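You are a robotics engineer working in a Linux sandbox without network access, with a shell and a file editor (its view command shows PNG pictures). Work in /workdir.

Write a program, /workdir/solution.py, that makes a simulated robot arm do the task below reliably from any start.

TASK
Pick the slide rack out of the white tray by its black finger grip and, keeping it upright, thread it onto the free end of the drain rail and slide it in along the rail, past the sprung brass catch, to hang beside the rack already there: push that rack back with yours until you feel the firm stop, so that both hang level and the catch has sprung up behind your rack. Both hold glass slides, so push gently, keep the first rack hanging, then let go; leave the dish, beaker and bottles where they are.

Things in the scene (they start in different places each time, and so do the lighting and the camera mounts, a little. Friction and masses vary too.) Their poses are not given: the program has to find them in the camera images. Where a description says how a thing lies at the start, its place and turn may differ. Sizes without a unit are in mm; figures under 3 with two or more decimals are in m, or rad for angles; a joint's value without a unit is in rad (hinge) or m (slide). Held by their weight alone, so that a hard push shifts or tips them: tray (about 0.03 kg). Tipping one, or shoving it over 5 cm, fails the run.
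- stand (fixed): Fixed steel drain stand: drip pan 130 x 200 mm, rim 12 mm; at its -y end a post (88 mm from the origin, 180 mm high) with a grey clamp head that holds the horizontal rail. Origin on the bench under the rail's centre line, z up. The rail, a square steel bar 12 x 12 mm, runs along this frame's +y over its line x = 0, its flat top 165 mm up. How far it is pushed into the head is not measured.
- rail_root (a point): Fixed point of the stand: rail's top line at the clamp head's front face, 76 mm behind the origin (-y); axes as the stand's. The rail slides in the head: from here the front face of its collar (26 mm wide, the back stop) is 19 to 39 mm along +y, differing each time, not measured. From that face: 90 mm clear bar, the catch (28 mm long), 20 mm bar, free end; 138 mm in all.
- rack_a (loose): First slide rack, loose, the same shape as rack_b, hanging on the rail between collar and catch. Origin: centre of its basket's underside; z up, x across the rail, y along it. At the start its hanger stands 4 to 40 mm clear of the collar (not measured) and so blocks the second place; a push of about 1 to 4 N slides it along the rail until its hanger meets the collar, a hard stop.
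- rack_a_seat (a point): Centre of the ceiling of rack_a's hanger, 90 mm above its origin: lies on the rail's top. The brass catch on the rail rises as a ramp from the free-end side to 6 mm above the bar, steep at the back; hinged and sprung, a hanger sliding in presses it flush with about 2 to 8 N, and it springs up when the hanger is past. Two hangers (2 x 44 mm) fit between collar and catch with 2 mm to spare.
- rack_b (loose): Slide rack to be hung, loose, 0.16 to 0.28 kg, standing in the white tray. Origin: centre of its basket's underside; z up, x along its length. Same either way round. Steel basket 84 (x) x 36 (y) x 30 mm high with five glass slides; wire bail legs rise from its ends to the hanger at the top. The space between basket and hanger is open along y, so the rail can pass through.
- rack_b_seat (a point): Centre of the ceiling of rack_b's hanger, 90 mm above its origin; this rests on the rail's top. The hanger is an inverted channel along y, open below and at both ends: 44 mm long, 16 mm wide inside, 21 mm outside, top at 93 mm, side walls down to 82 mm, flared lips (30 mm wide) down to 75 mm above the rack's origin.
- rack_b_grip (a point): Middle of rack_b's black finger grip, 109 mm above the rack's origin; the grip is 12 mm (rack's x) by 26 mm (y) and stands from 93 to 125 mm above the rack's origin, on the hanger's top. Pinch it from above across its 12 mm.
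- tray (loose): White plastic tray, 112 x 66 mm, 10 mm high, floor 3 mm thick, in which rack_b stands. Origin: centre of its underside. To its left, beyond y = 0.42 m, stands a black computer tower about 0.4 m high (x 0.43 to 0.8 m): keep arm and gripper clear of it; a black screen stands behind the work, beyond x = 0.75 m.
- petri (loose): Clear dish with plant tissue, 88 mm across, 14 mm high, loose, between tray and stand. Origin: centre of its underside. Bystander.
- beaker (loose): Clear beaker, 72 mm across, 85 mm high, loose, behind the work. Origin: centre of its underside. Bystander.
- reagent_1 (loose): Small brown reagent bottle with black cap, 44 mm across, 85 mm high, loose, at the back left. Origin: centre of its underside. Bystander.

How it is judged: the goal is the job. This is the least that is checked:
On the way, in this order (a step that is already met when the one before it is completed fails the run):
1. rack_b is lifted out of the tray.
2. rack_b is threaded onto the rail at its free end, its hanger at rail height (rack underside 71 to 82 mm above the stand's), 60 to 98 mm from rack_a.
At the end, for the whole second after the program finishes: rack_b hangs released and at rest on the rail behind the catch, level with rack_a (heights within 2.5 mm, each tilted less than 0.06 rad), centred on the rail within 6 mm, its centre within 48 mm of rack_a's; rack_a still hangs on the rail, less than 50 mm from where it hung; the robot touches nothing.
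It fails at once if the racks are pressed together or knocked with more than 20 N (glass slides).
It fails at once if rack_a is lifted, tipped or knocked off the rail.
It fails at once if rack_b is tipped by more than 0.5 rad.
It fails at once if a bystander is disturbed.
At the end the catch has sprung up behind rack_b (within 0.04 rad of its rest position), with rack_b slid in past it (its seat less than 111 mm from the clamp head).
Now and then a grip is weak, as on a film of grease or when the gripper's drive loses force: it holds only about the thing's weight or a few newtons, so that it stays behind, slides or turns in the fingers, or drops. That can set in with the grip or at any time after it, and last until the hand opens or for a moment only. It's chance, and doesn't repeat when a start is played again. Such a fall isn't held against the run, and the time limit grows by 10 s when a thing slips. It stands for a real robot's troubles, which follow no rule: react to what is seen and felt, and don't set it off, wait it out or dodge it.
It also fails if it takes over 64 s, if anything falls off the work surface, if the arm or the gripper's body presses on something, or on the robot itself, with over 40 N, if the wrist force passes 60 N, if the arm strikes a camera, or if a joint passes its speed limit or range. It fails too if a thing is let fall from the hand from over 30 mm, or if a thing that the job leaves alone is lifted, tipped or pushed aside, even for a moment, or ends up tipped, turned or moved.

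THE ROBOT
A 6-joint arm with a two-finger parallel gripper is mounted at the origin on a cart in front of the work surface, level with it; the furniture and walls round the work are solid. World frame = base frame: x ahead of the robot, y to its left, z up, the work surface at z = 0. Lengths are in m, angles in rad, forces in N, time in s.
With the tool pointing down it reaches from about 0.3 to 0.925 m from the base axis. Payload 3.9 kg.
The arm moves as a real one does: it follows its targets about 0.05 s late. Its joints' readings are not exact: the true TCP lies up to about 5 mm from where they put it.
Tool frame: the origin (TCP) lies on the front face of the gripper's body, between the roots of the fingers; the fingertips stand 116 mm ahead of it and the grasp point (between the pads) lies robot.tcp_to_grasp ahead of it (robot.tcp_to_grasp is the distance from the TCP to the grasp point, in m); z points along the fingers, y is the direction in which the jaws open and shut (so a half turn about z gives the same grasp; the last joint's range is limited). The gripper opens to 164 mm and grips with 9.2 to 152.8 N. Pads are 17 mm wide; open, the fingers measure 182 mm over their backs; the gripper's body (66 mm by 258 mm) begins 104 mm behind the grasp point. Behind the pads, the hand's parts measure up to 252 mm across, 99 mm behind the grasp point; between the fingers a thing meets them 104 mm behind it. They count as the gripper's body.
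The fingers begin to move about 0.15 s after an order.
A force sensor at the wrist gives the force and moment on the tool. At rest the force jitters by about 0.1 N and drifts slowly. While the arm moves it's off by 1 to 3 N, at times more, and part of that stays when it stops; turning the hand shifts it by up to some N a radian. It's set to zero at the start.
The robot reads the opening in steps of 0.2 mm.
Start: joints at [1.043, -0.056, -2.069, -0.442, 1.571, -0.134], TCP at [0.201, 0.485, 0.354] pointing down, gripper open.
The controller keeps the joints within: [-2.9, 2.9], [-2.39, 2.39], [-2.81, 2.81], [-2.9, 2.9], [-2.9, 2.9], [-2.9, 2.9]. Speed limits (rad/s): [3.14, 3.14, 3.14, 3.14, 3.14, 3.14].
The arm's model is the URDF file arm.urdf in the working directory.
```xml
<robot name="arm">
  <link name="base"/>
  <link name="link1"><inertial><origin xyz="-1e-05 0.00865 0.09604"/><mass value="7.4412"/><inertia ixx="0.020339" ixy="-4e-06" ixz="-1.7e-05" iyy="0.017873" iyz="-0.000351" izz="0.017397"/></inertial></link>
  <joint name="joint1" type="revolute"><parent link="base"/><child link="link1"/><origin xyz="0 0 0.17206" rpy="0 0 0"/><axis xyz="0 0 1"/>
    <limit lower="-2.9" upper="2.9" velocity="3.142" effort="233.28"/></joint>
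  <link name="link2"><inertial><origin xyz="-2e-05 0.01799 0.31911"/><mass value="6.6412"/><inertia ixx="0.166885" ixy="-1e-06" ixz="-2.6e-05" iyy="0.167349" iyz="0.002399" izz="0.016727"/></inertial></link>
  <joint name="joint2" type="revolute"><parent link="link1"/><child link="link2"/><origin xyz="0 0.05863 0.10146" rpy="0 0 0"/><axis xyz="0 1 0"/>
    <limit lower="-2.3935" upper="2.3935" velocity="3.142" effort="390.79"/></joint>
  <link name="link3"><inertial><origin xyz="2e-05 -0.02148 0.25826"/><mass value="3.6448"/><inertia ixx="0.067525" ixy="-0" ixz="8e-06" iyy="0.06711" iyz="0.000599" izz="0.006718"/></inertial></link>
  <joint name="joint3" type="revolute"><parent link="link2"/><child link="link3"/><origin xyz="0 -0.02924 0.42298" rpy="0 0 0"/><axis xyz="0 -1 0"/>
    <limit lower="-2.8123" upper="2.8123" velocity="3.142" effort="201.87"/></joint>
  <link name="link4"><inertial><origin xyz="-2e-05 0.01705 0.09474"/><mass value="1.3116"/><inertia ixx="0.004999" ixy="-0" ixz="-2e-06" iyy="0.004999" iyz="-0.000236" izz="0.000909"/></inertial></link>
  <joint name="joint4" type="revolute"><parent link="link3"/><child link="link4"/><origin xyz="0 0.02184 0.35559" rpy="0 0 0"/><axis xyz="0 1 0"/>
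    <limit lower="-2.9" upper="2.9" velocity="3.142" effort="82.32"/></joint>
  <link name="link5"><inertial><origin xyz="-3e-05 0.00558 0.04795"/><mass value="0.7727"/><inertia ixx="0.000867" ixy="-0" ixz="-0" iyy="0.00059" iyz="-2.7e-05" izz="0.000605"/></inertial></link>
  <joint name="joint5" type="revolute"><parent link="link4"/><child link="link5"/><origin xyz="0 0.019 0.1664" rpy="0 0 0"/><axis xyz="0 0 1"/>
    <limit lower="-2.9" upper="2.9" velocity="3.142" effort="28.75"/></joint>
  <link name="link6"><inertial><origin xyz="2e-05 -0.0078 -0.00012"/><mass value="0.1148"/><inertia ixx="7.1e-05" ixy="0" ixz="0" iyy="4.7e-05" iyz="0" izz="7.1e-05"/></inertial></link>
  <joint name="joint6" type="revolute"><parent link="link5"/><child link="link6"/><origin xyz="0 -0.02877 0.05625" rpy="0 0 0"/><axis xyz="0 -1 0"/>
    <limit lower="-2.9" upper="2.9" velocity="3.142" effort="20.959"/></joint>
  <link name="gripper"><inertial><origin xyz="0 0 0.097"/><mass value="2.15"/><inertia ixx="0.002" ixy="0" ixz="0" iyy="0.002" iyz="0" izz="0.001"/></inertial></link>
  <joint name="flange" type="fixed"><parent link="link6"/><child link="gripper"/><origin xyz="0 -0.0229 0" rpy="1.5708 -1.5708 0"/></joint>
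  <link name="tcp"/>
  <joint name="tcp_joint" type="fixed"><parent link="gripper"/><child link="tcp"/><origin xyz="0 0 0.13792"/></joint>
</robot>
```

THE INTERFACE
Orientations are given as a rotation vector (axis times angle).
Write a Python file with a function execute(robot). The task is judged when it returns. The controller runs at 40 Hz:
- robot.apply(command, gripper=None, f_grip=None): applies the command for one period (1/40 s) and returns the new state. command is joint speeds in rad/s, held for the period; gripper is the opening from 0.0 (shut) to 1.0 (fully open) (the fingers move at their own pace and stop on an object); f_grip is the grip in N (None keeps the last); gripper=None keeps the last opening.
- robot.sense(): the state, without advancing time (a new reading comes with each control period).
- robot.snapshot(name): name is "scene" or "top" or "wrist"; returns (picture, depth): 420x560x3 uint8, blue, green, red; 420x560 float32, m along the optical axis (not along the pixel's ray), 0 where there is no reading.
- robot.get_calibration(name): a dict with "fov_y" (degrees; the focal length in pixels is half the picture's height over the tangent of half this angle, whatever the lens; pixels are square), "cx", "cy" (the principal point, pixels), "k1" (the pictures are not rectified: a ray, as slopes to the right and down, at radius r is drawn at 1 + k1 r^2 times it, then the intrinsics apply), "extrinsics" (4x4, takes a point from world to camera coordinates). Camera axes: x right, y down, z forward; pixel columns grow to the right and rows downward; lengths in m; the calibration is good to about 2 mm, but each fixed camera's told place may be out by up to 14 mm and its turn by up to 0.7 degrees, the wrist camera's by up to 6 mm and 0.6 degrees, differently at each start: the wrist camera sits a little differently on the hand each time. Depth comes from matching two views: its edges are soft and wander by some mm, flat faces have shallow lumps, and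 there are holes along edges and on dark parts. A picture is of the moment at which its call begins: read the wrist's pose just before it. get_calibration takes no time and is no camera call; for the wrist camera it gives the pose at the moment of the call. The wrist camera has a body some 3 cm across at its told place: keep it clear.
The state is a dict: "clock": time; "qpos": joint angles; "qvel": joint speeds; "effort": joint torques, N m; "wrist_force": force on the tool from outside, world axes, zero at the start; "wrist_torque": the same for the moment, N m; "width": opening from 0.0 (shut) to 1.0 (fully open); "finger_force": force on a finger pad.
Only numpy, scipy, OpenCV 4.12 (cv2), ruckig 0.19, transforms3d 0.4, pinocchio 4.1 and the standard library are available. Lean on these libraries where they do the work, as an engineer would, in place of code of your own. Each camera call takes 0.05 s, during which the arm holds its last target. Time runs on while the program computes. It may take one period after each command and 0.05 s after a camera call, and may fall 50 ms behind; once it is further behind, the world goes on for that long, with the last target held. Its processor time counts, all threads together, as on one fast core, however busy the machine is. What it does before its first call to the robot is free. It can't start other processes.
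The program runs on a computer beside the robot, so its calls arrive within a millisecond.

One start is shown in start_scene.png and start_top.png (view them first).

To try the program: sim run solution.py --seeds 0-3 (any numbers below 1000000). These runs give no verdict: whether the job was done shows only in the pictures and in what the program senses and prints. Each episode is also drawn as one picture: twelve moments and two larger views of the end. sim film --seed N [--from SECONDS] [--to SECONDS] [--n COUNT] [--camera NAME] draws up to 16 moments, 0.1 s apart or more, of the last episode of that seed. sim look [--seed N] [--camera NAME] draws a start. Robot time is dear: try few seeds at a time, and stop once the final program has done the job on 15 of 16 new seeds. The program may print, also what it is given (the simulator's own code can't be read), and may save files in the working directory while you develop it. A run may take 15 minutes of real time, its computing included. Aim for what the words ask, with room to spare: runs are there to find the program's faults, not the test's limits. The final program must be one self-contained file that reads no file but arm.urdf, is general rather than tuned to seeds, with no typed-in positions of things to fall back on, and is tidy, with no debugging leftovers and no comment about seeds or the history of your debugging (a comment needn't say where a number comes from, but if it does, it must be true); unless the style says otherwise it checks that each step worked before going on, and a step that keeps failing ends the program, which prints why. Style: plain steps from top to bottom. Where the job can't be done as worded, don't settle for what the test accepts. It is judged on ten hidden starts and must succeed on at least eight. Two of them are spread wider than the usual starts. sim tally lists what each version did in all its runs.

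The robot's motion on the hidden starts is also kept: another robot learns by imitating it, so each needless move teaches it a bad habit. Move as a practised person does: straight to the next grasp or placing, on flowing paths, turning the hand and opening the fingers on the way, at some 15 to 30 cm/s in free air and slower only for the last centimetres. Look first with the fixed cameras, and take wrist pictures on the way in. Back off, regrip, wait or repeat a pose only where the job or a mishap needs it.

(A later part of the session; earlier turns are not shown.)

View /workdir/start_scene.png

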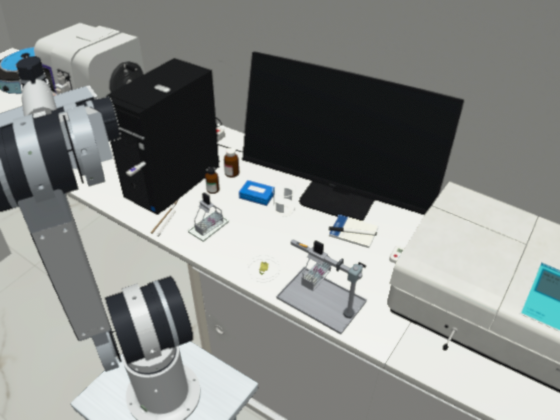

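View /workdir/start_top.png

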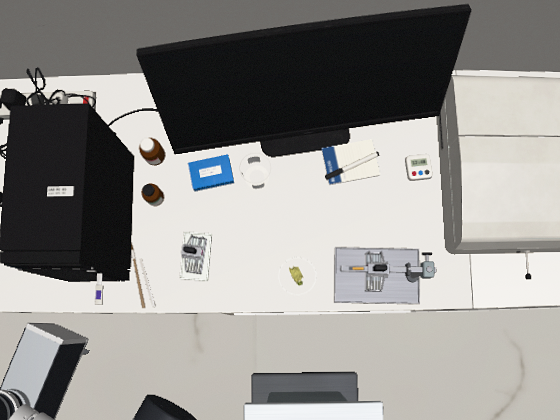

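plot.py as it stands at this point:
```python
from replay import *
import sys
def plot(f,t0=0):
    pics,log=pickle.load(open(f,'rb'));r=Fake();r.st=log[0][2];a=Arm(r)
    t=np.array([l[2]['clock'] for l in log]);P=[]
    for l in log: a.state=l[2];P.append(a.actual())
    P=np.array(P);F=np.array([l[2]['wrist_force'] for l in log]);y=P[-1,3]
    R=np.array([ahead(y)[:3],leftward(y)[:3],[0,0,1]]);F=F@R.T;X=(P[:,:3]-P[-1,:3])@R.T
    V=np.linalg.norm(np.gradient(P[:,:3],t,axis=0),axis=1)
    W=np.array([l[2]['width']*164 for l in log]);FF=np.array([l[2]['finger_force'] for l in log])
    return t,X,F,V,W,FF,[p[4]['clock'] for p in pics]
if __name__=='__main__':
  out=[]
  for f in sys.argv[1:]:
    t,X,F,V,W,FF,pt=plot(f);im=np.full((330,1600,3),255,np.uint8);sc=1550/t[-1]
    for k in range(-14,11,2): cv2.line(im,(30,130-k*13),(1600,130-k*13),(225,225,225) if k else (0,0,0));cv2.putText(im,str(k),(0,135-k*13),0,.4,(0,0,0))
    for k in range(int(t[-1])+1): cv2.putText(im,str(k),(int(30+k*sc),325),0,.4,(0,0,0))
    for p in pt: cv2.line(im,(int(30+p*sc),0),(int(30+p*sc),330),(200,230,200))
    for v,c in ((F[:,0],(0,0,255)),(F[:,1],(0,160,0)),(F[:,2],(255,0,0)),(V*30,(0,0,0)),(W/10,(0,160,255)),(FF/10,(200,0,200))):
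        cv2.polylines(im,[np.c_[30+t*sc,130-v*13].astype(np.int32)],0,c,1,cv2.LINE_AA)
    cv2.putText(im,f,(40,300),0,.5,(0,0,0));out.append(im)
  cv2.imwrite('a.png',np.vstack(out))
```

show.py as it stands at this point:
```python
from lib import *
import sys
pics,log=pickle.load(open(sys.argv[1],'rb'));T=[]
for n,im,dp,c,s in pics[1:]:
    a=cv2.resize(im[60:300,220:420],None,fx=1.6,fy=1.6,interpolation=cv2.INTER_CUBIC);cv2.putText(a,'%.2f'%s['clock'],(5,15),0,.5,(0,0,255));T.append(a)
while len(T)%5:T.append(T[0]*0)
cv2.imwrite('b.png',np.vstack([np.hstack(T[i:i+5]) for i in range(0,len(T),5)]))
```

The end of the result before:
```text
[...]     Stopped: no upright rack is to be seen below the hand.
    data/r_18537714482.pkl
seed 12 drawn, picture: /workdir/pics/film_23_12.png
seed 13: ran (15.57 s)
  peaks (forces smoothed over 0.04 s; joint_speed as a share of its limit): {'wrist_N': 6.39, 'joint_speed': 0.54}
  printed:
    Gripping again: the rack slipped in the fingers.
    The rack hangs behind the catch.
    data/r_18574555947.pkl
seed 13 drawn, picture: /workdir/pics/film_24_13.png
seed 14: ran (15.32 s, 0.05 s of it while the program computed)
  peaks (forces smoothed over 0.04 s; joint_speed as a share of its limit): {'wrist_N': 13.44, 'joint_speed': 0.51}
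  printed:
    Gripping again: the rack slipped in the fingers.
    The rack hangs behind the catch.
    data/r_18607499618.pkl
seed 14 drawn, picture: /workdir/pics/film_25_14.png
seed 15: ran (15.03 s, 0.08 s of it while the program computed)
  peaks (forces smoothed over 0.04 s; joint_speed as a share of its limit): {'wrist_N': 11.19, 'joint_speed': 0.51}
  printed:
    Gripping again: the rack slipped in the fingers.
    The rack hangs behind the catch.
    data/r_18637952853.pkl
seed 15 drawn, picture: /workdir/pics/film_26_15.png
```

```bash
cd /workdir; python3 plot.py data/r_18517175111.pkl data/r_18574555947.pkl data/r_18607499618.pkl data/r_18637952853.pkl; python3 show.py data/r_18517175111.pkl; cp b.png c.png;  python3 show.py data/r_18607499618.pkl
```

View /workdir/a.png

View /workdir/c.png

View /workdir/b.png

View /workdir/pics/film_23_12.png

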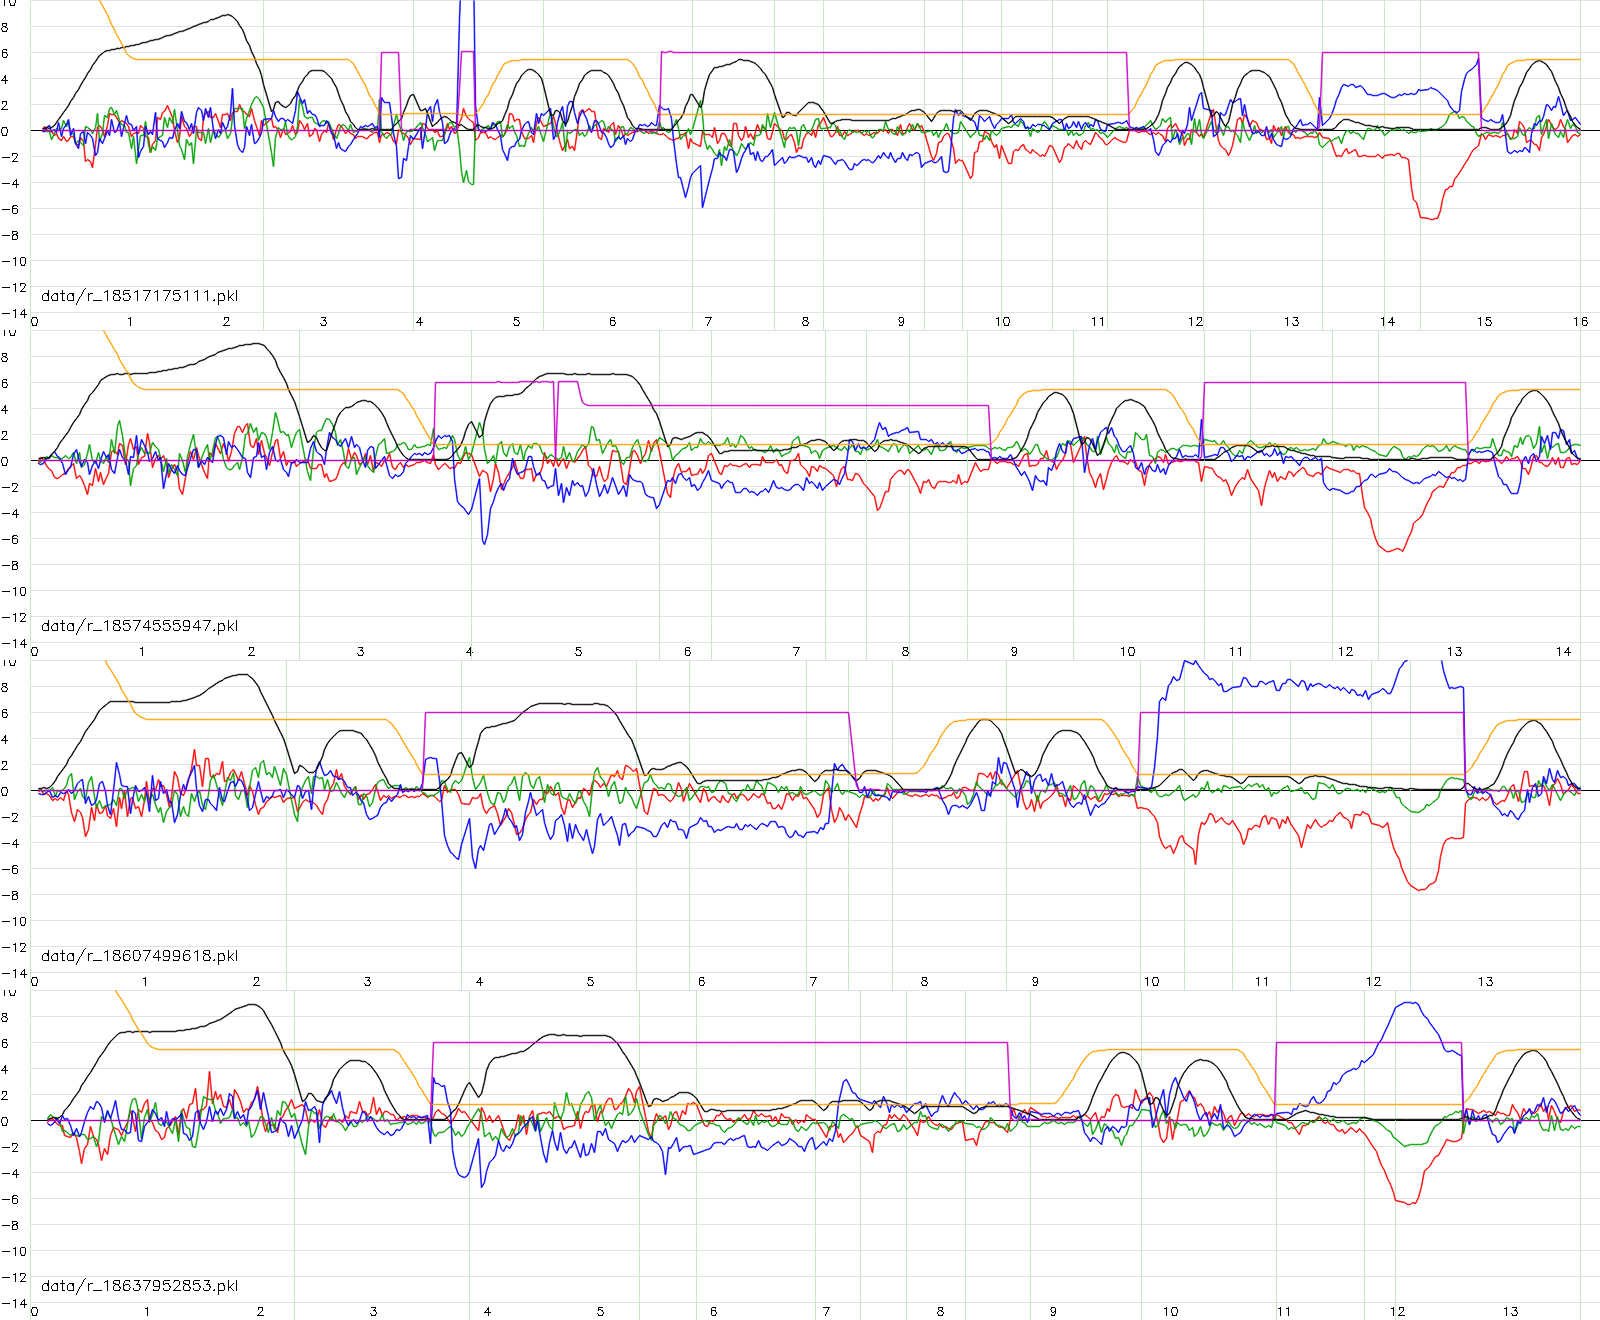

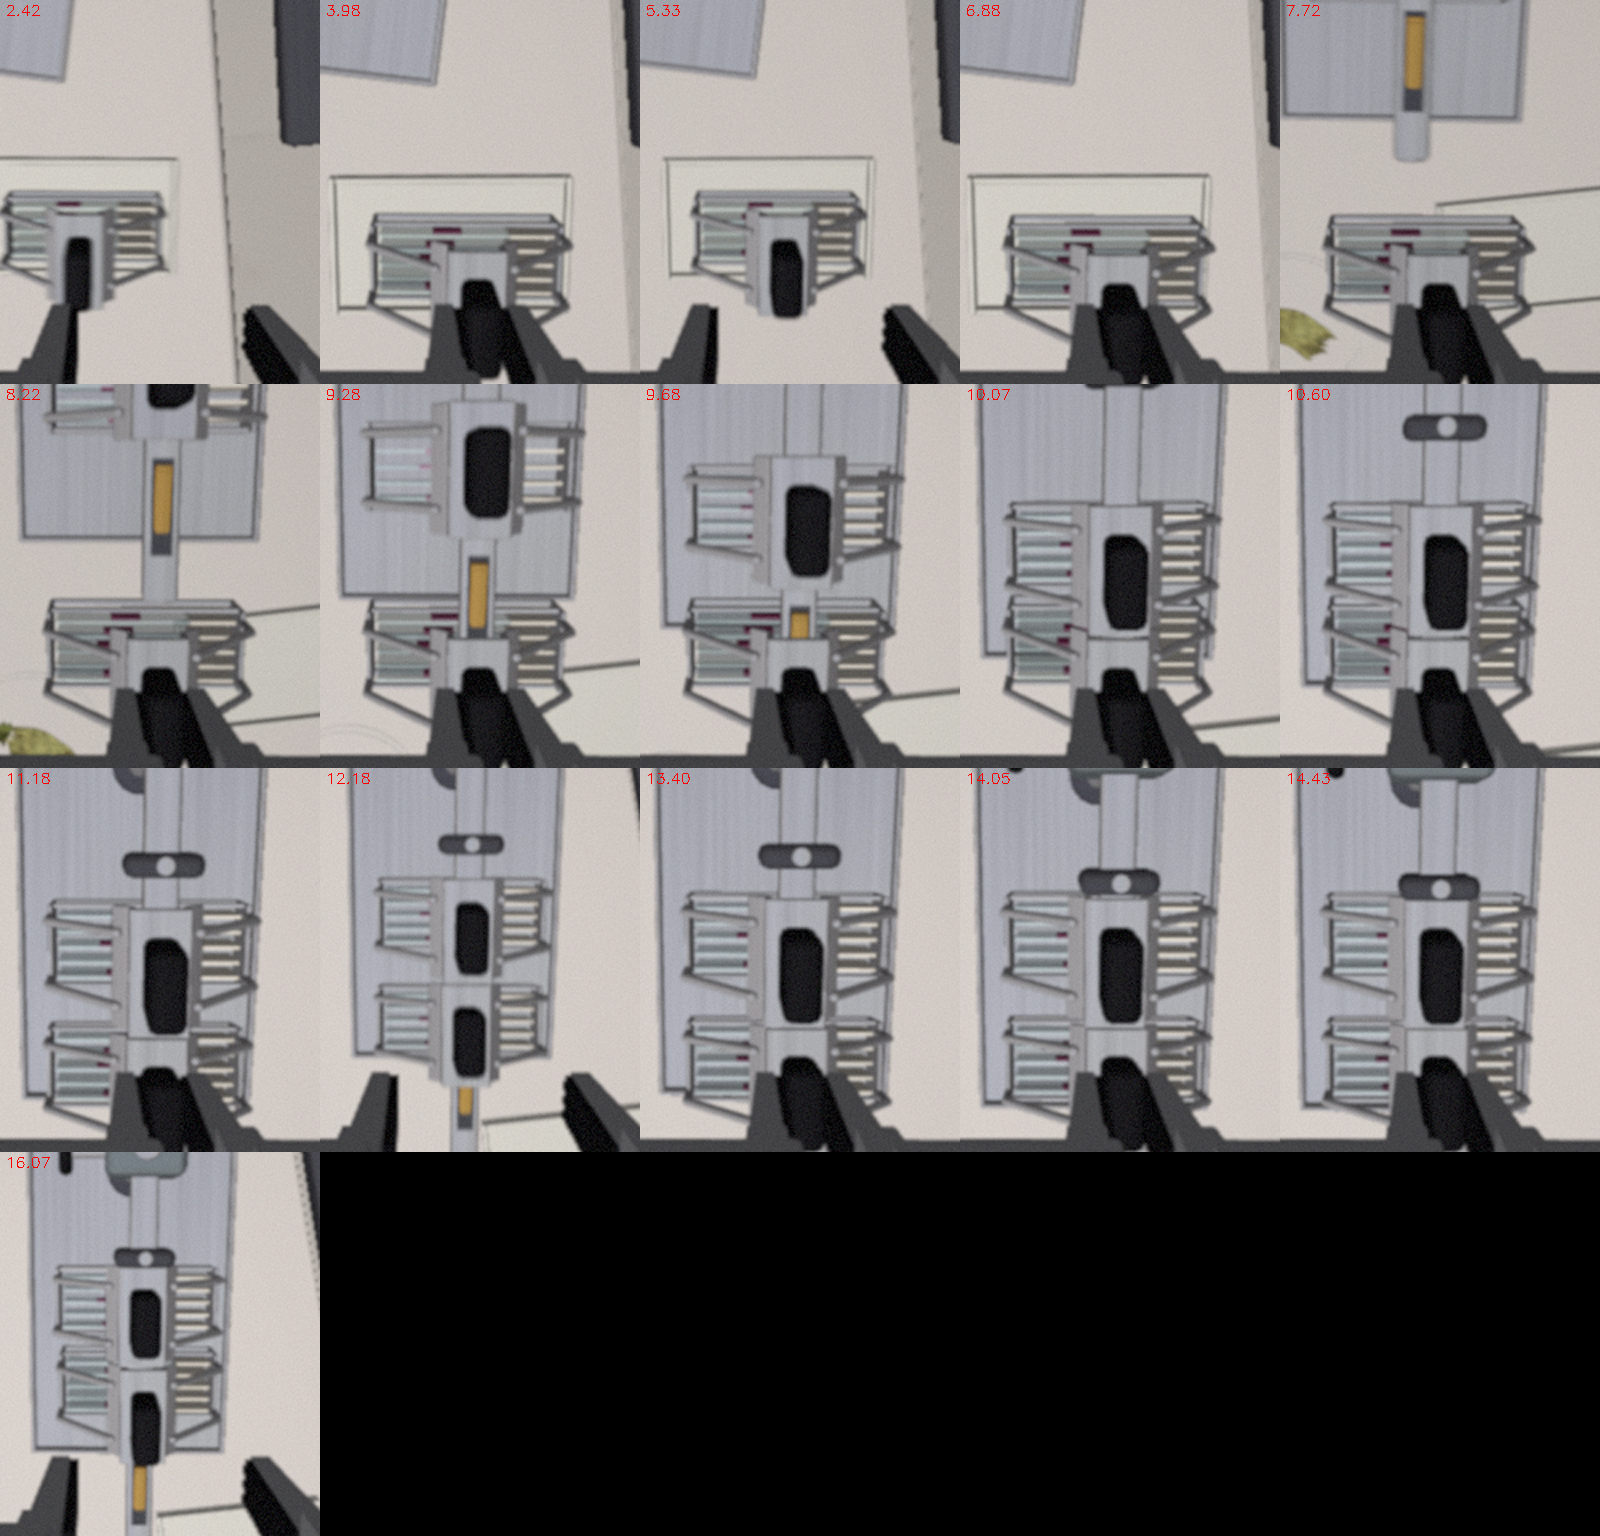

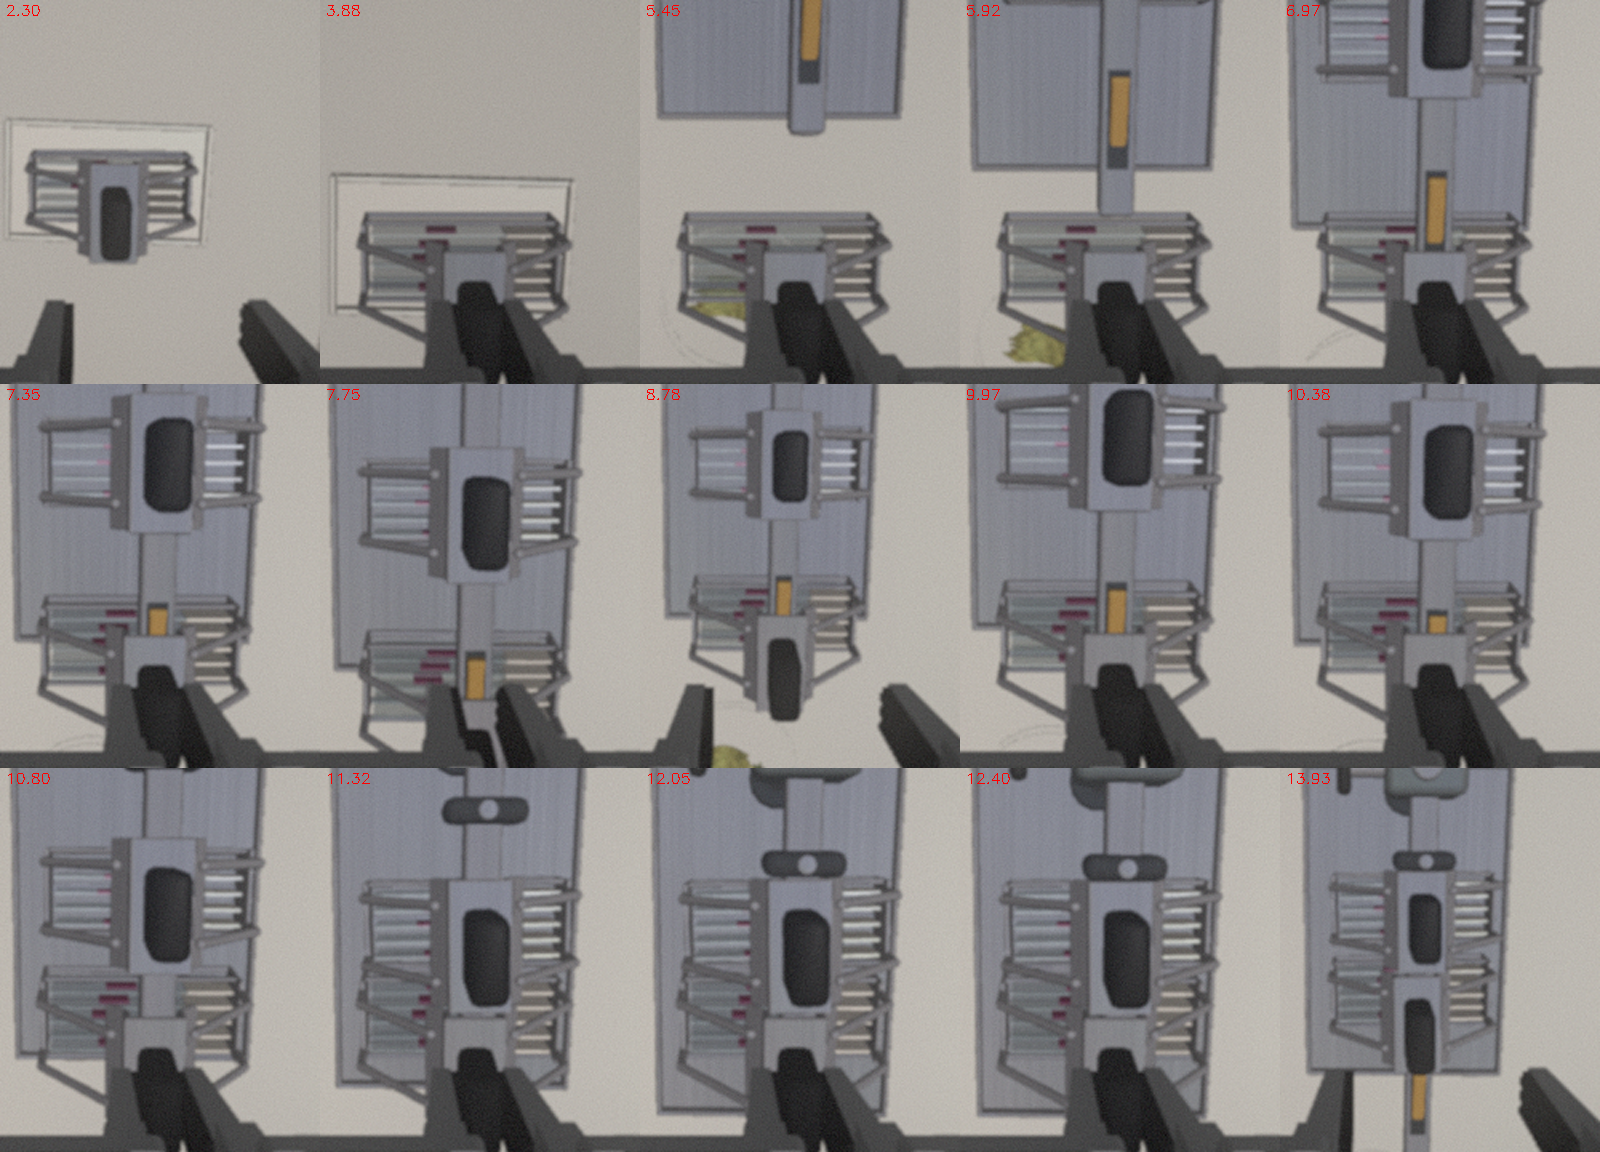

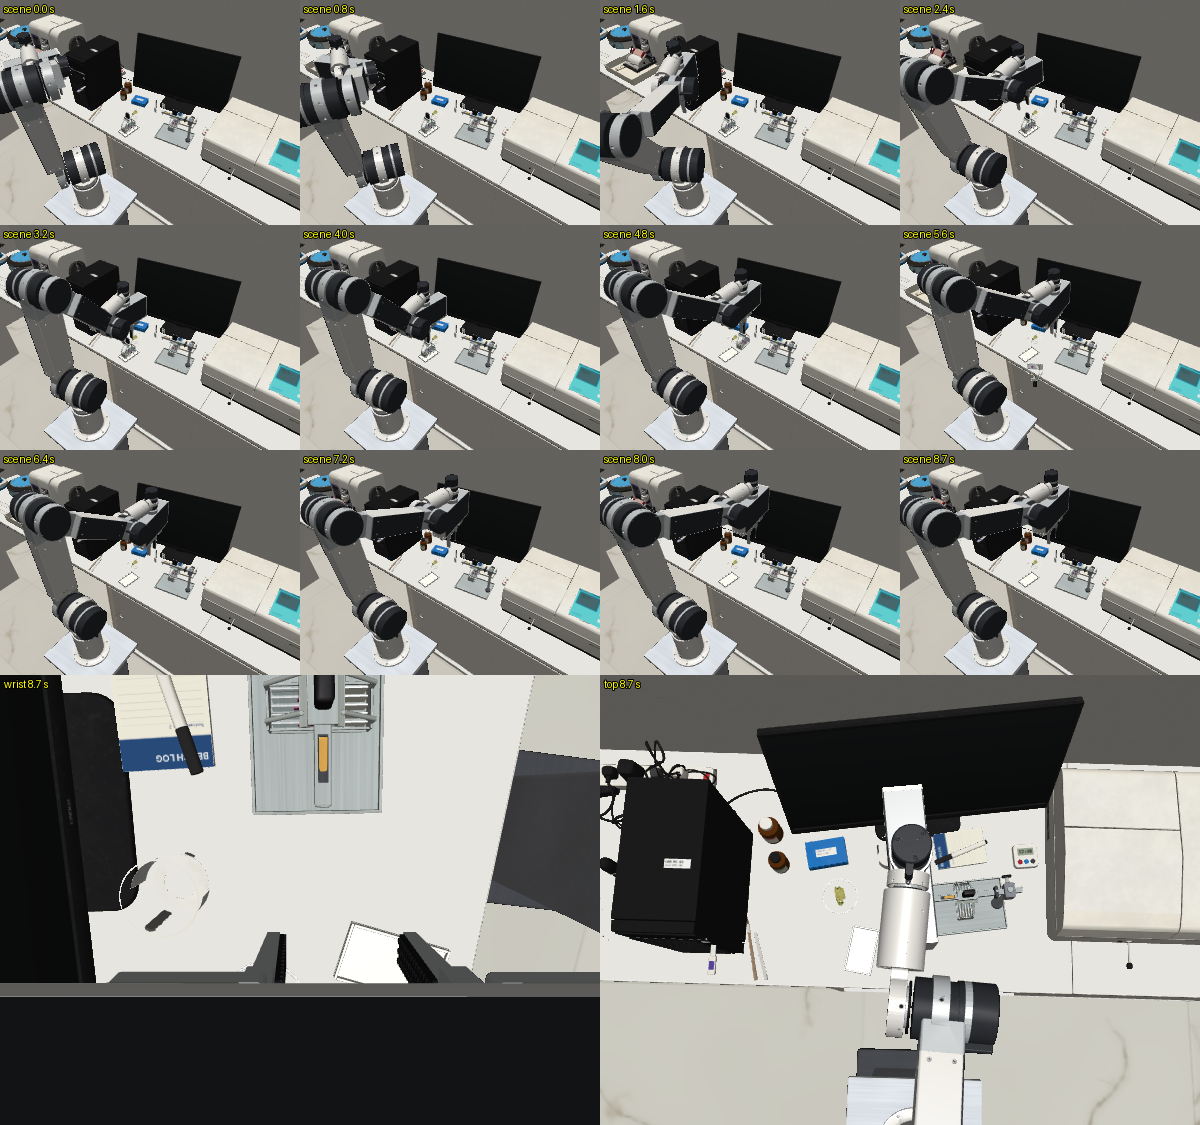

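```bash
cd /workdir; sim film --seed 12 --from 4.4 --to 5.9 --n 16 --camera scene;  sim film --seed 12 --from 4.4 --to 5.9 --n 16 --camera wrist; python3 show.py data/r_18574555947.pkl
```

```text
picture: /workdir/pics/part_0_12.png
picture: /workdir/pics/part_1_12.png
```

View /workdir/pics/part_0_12.png

View /workdir/pics/part_1_12.png

View /workdir/b.png

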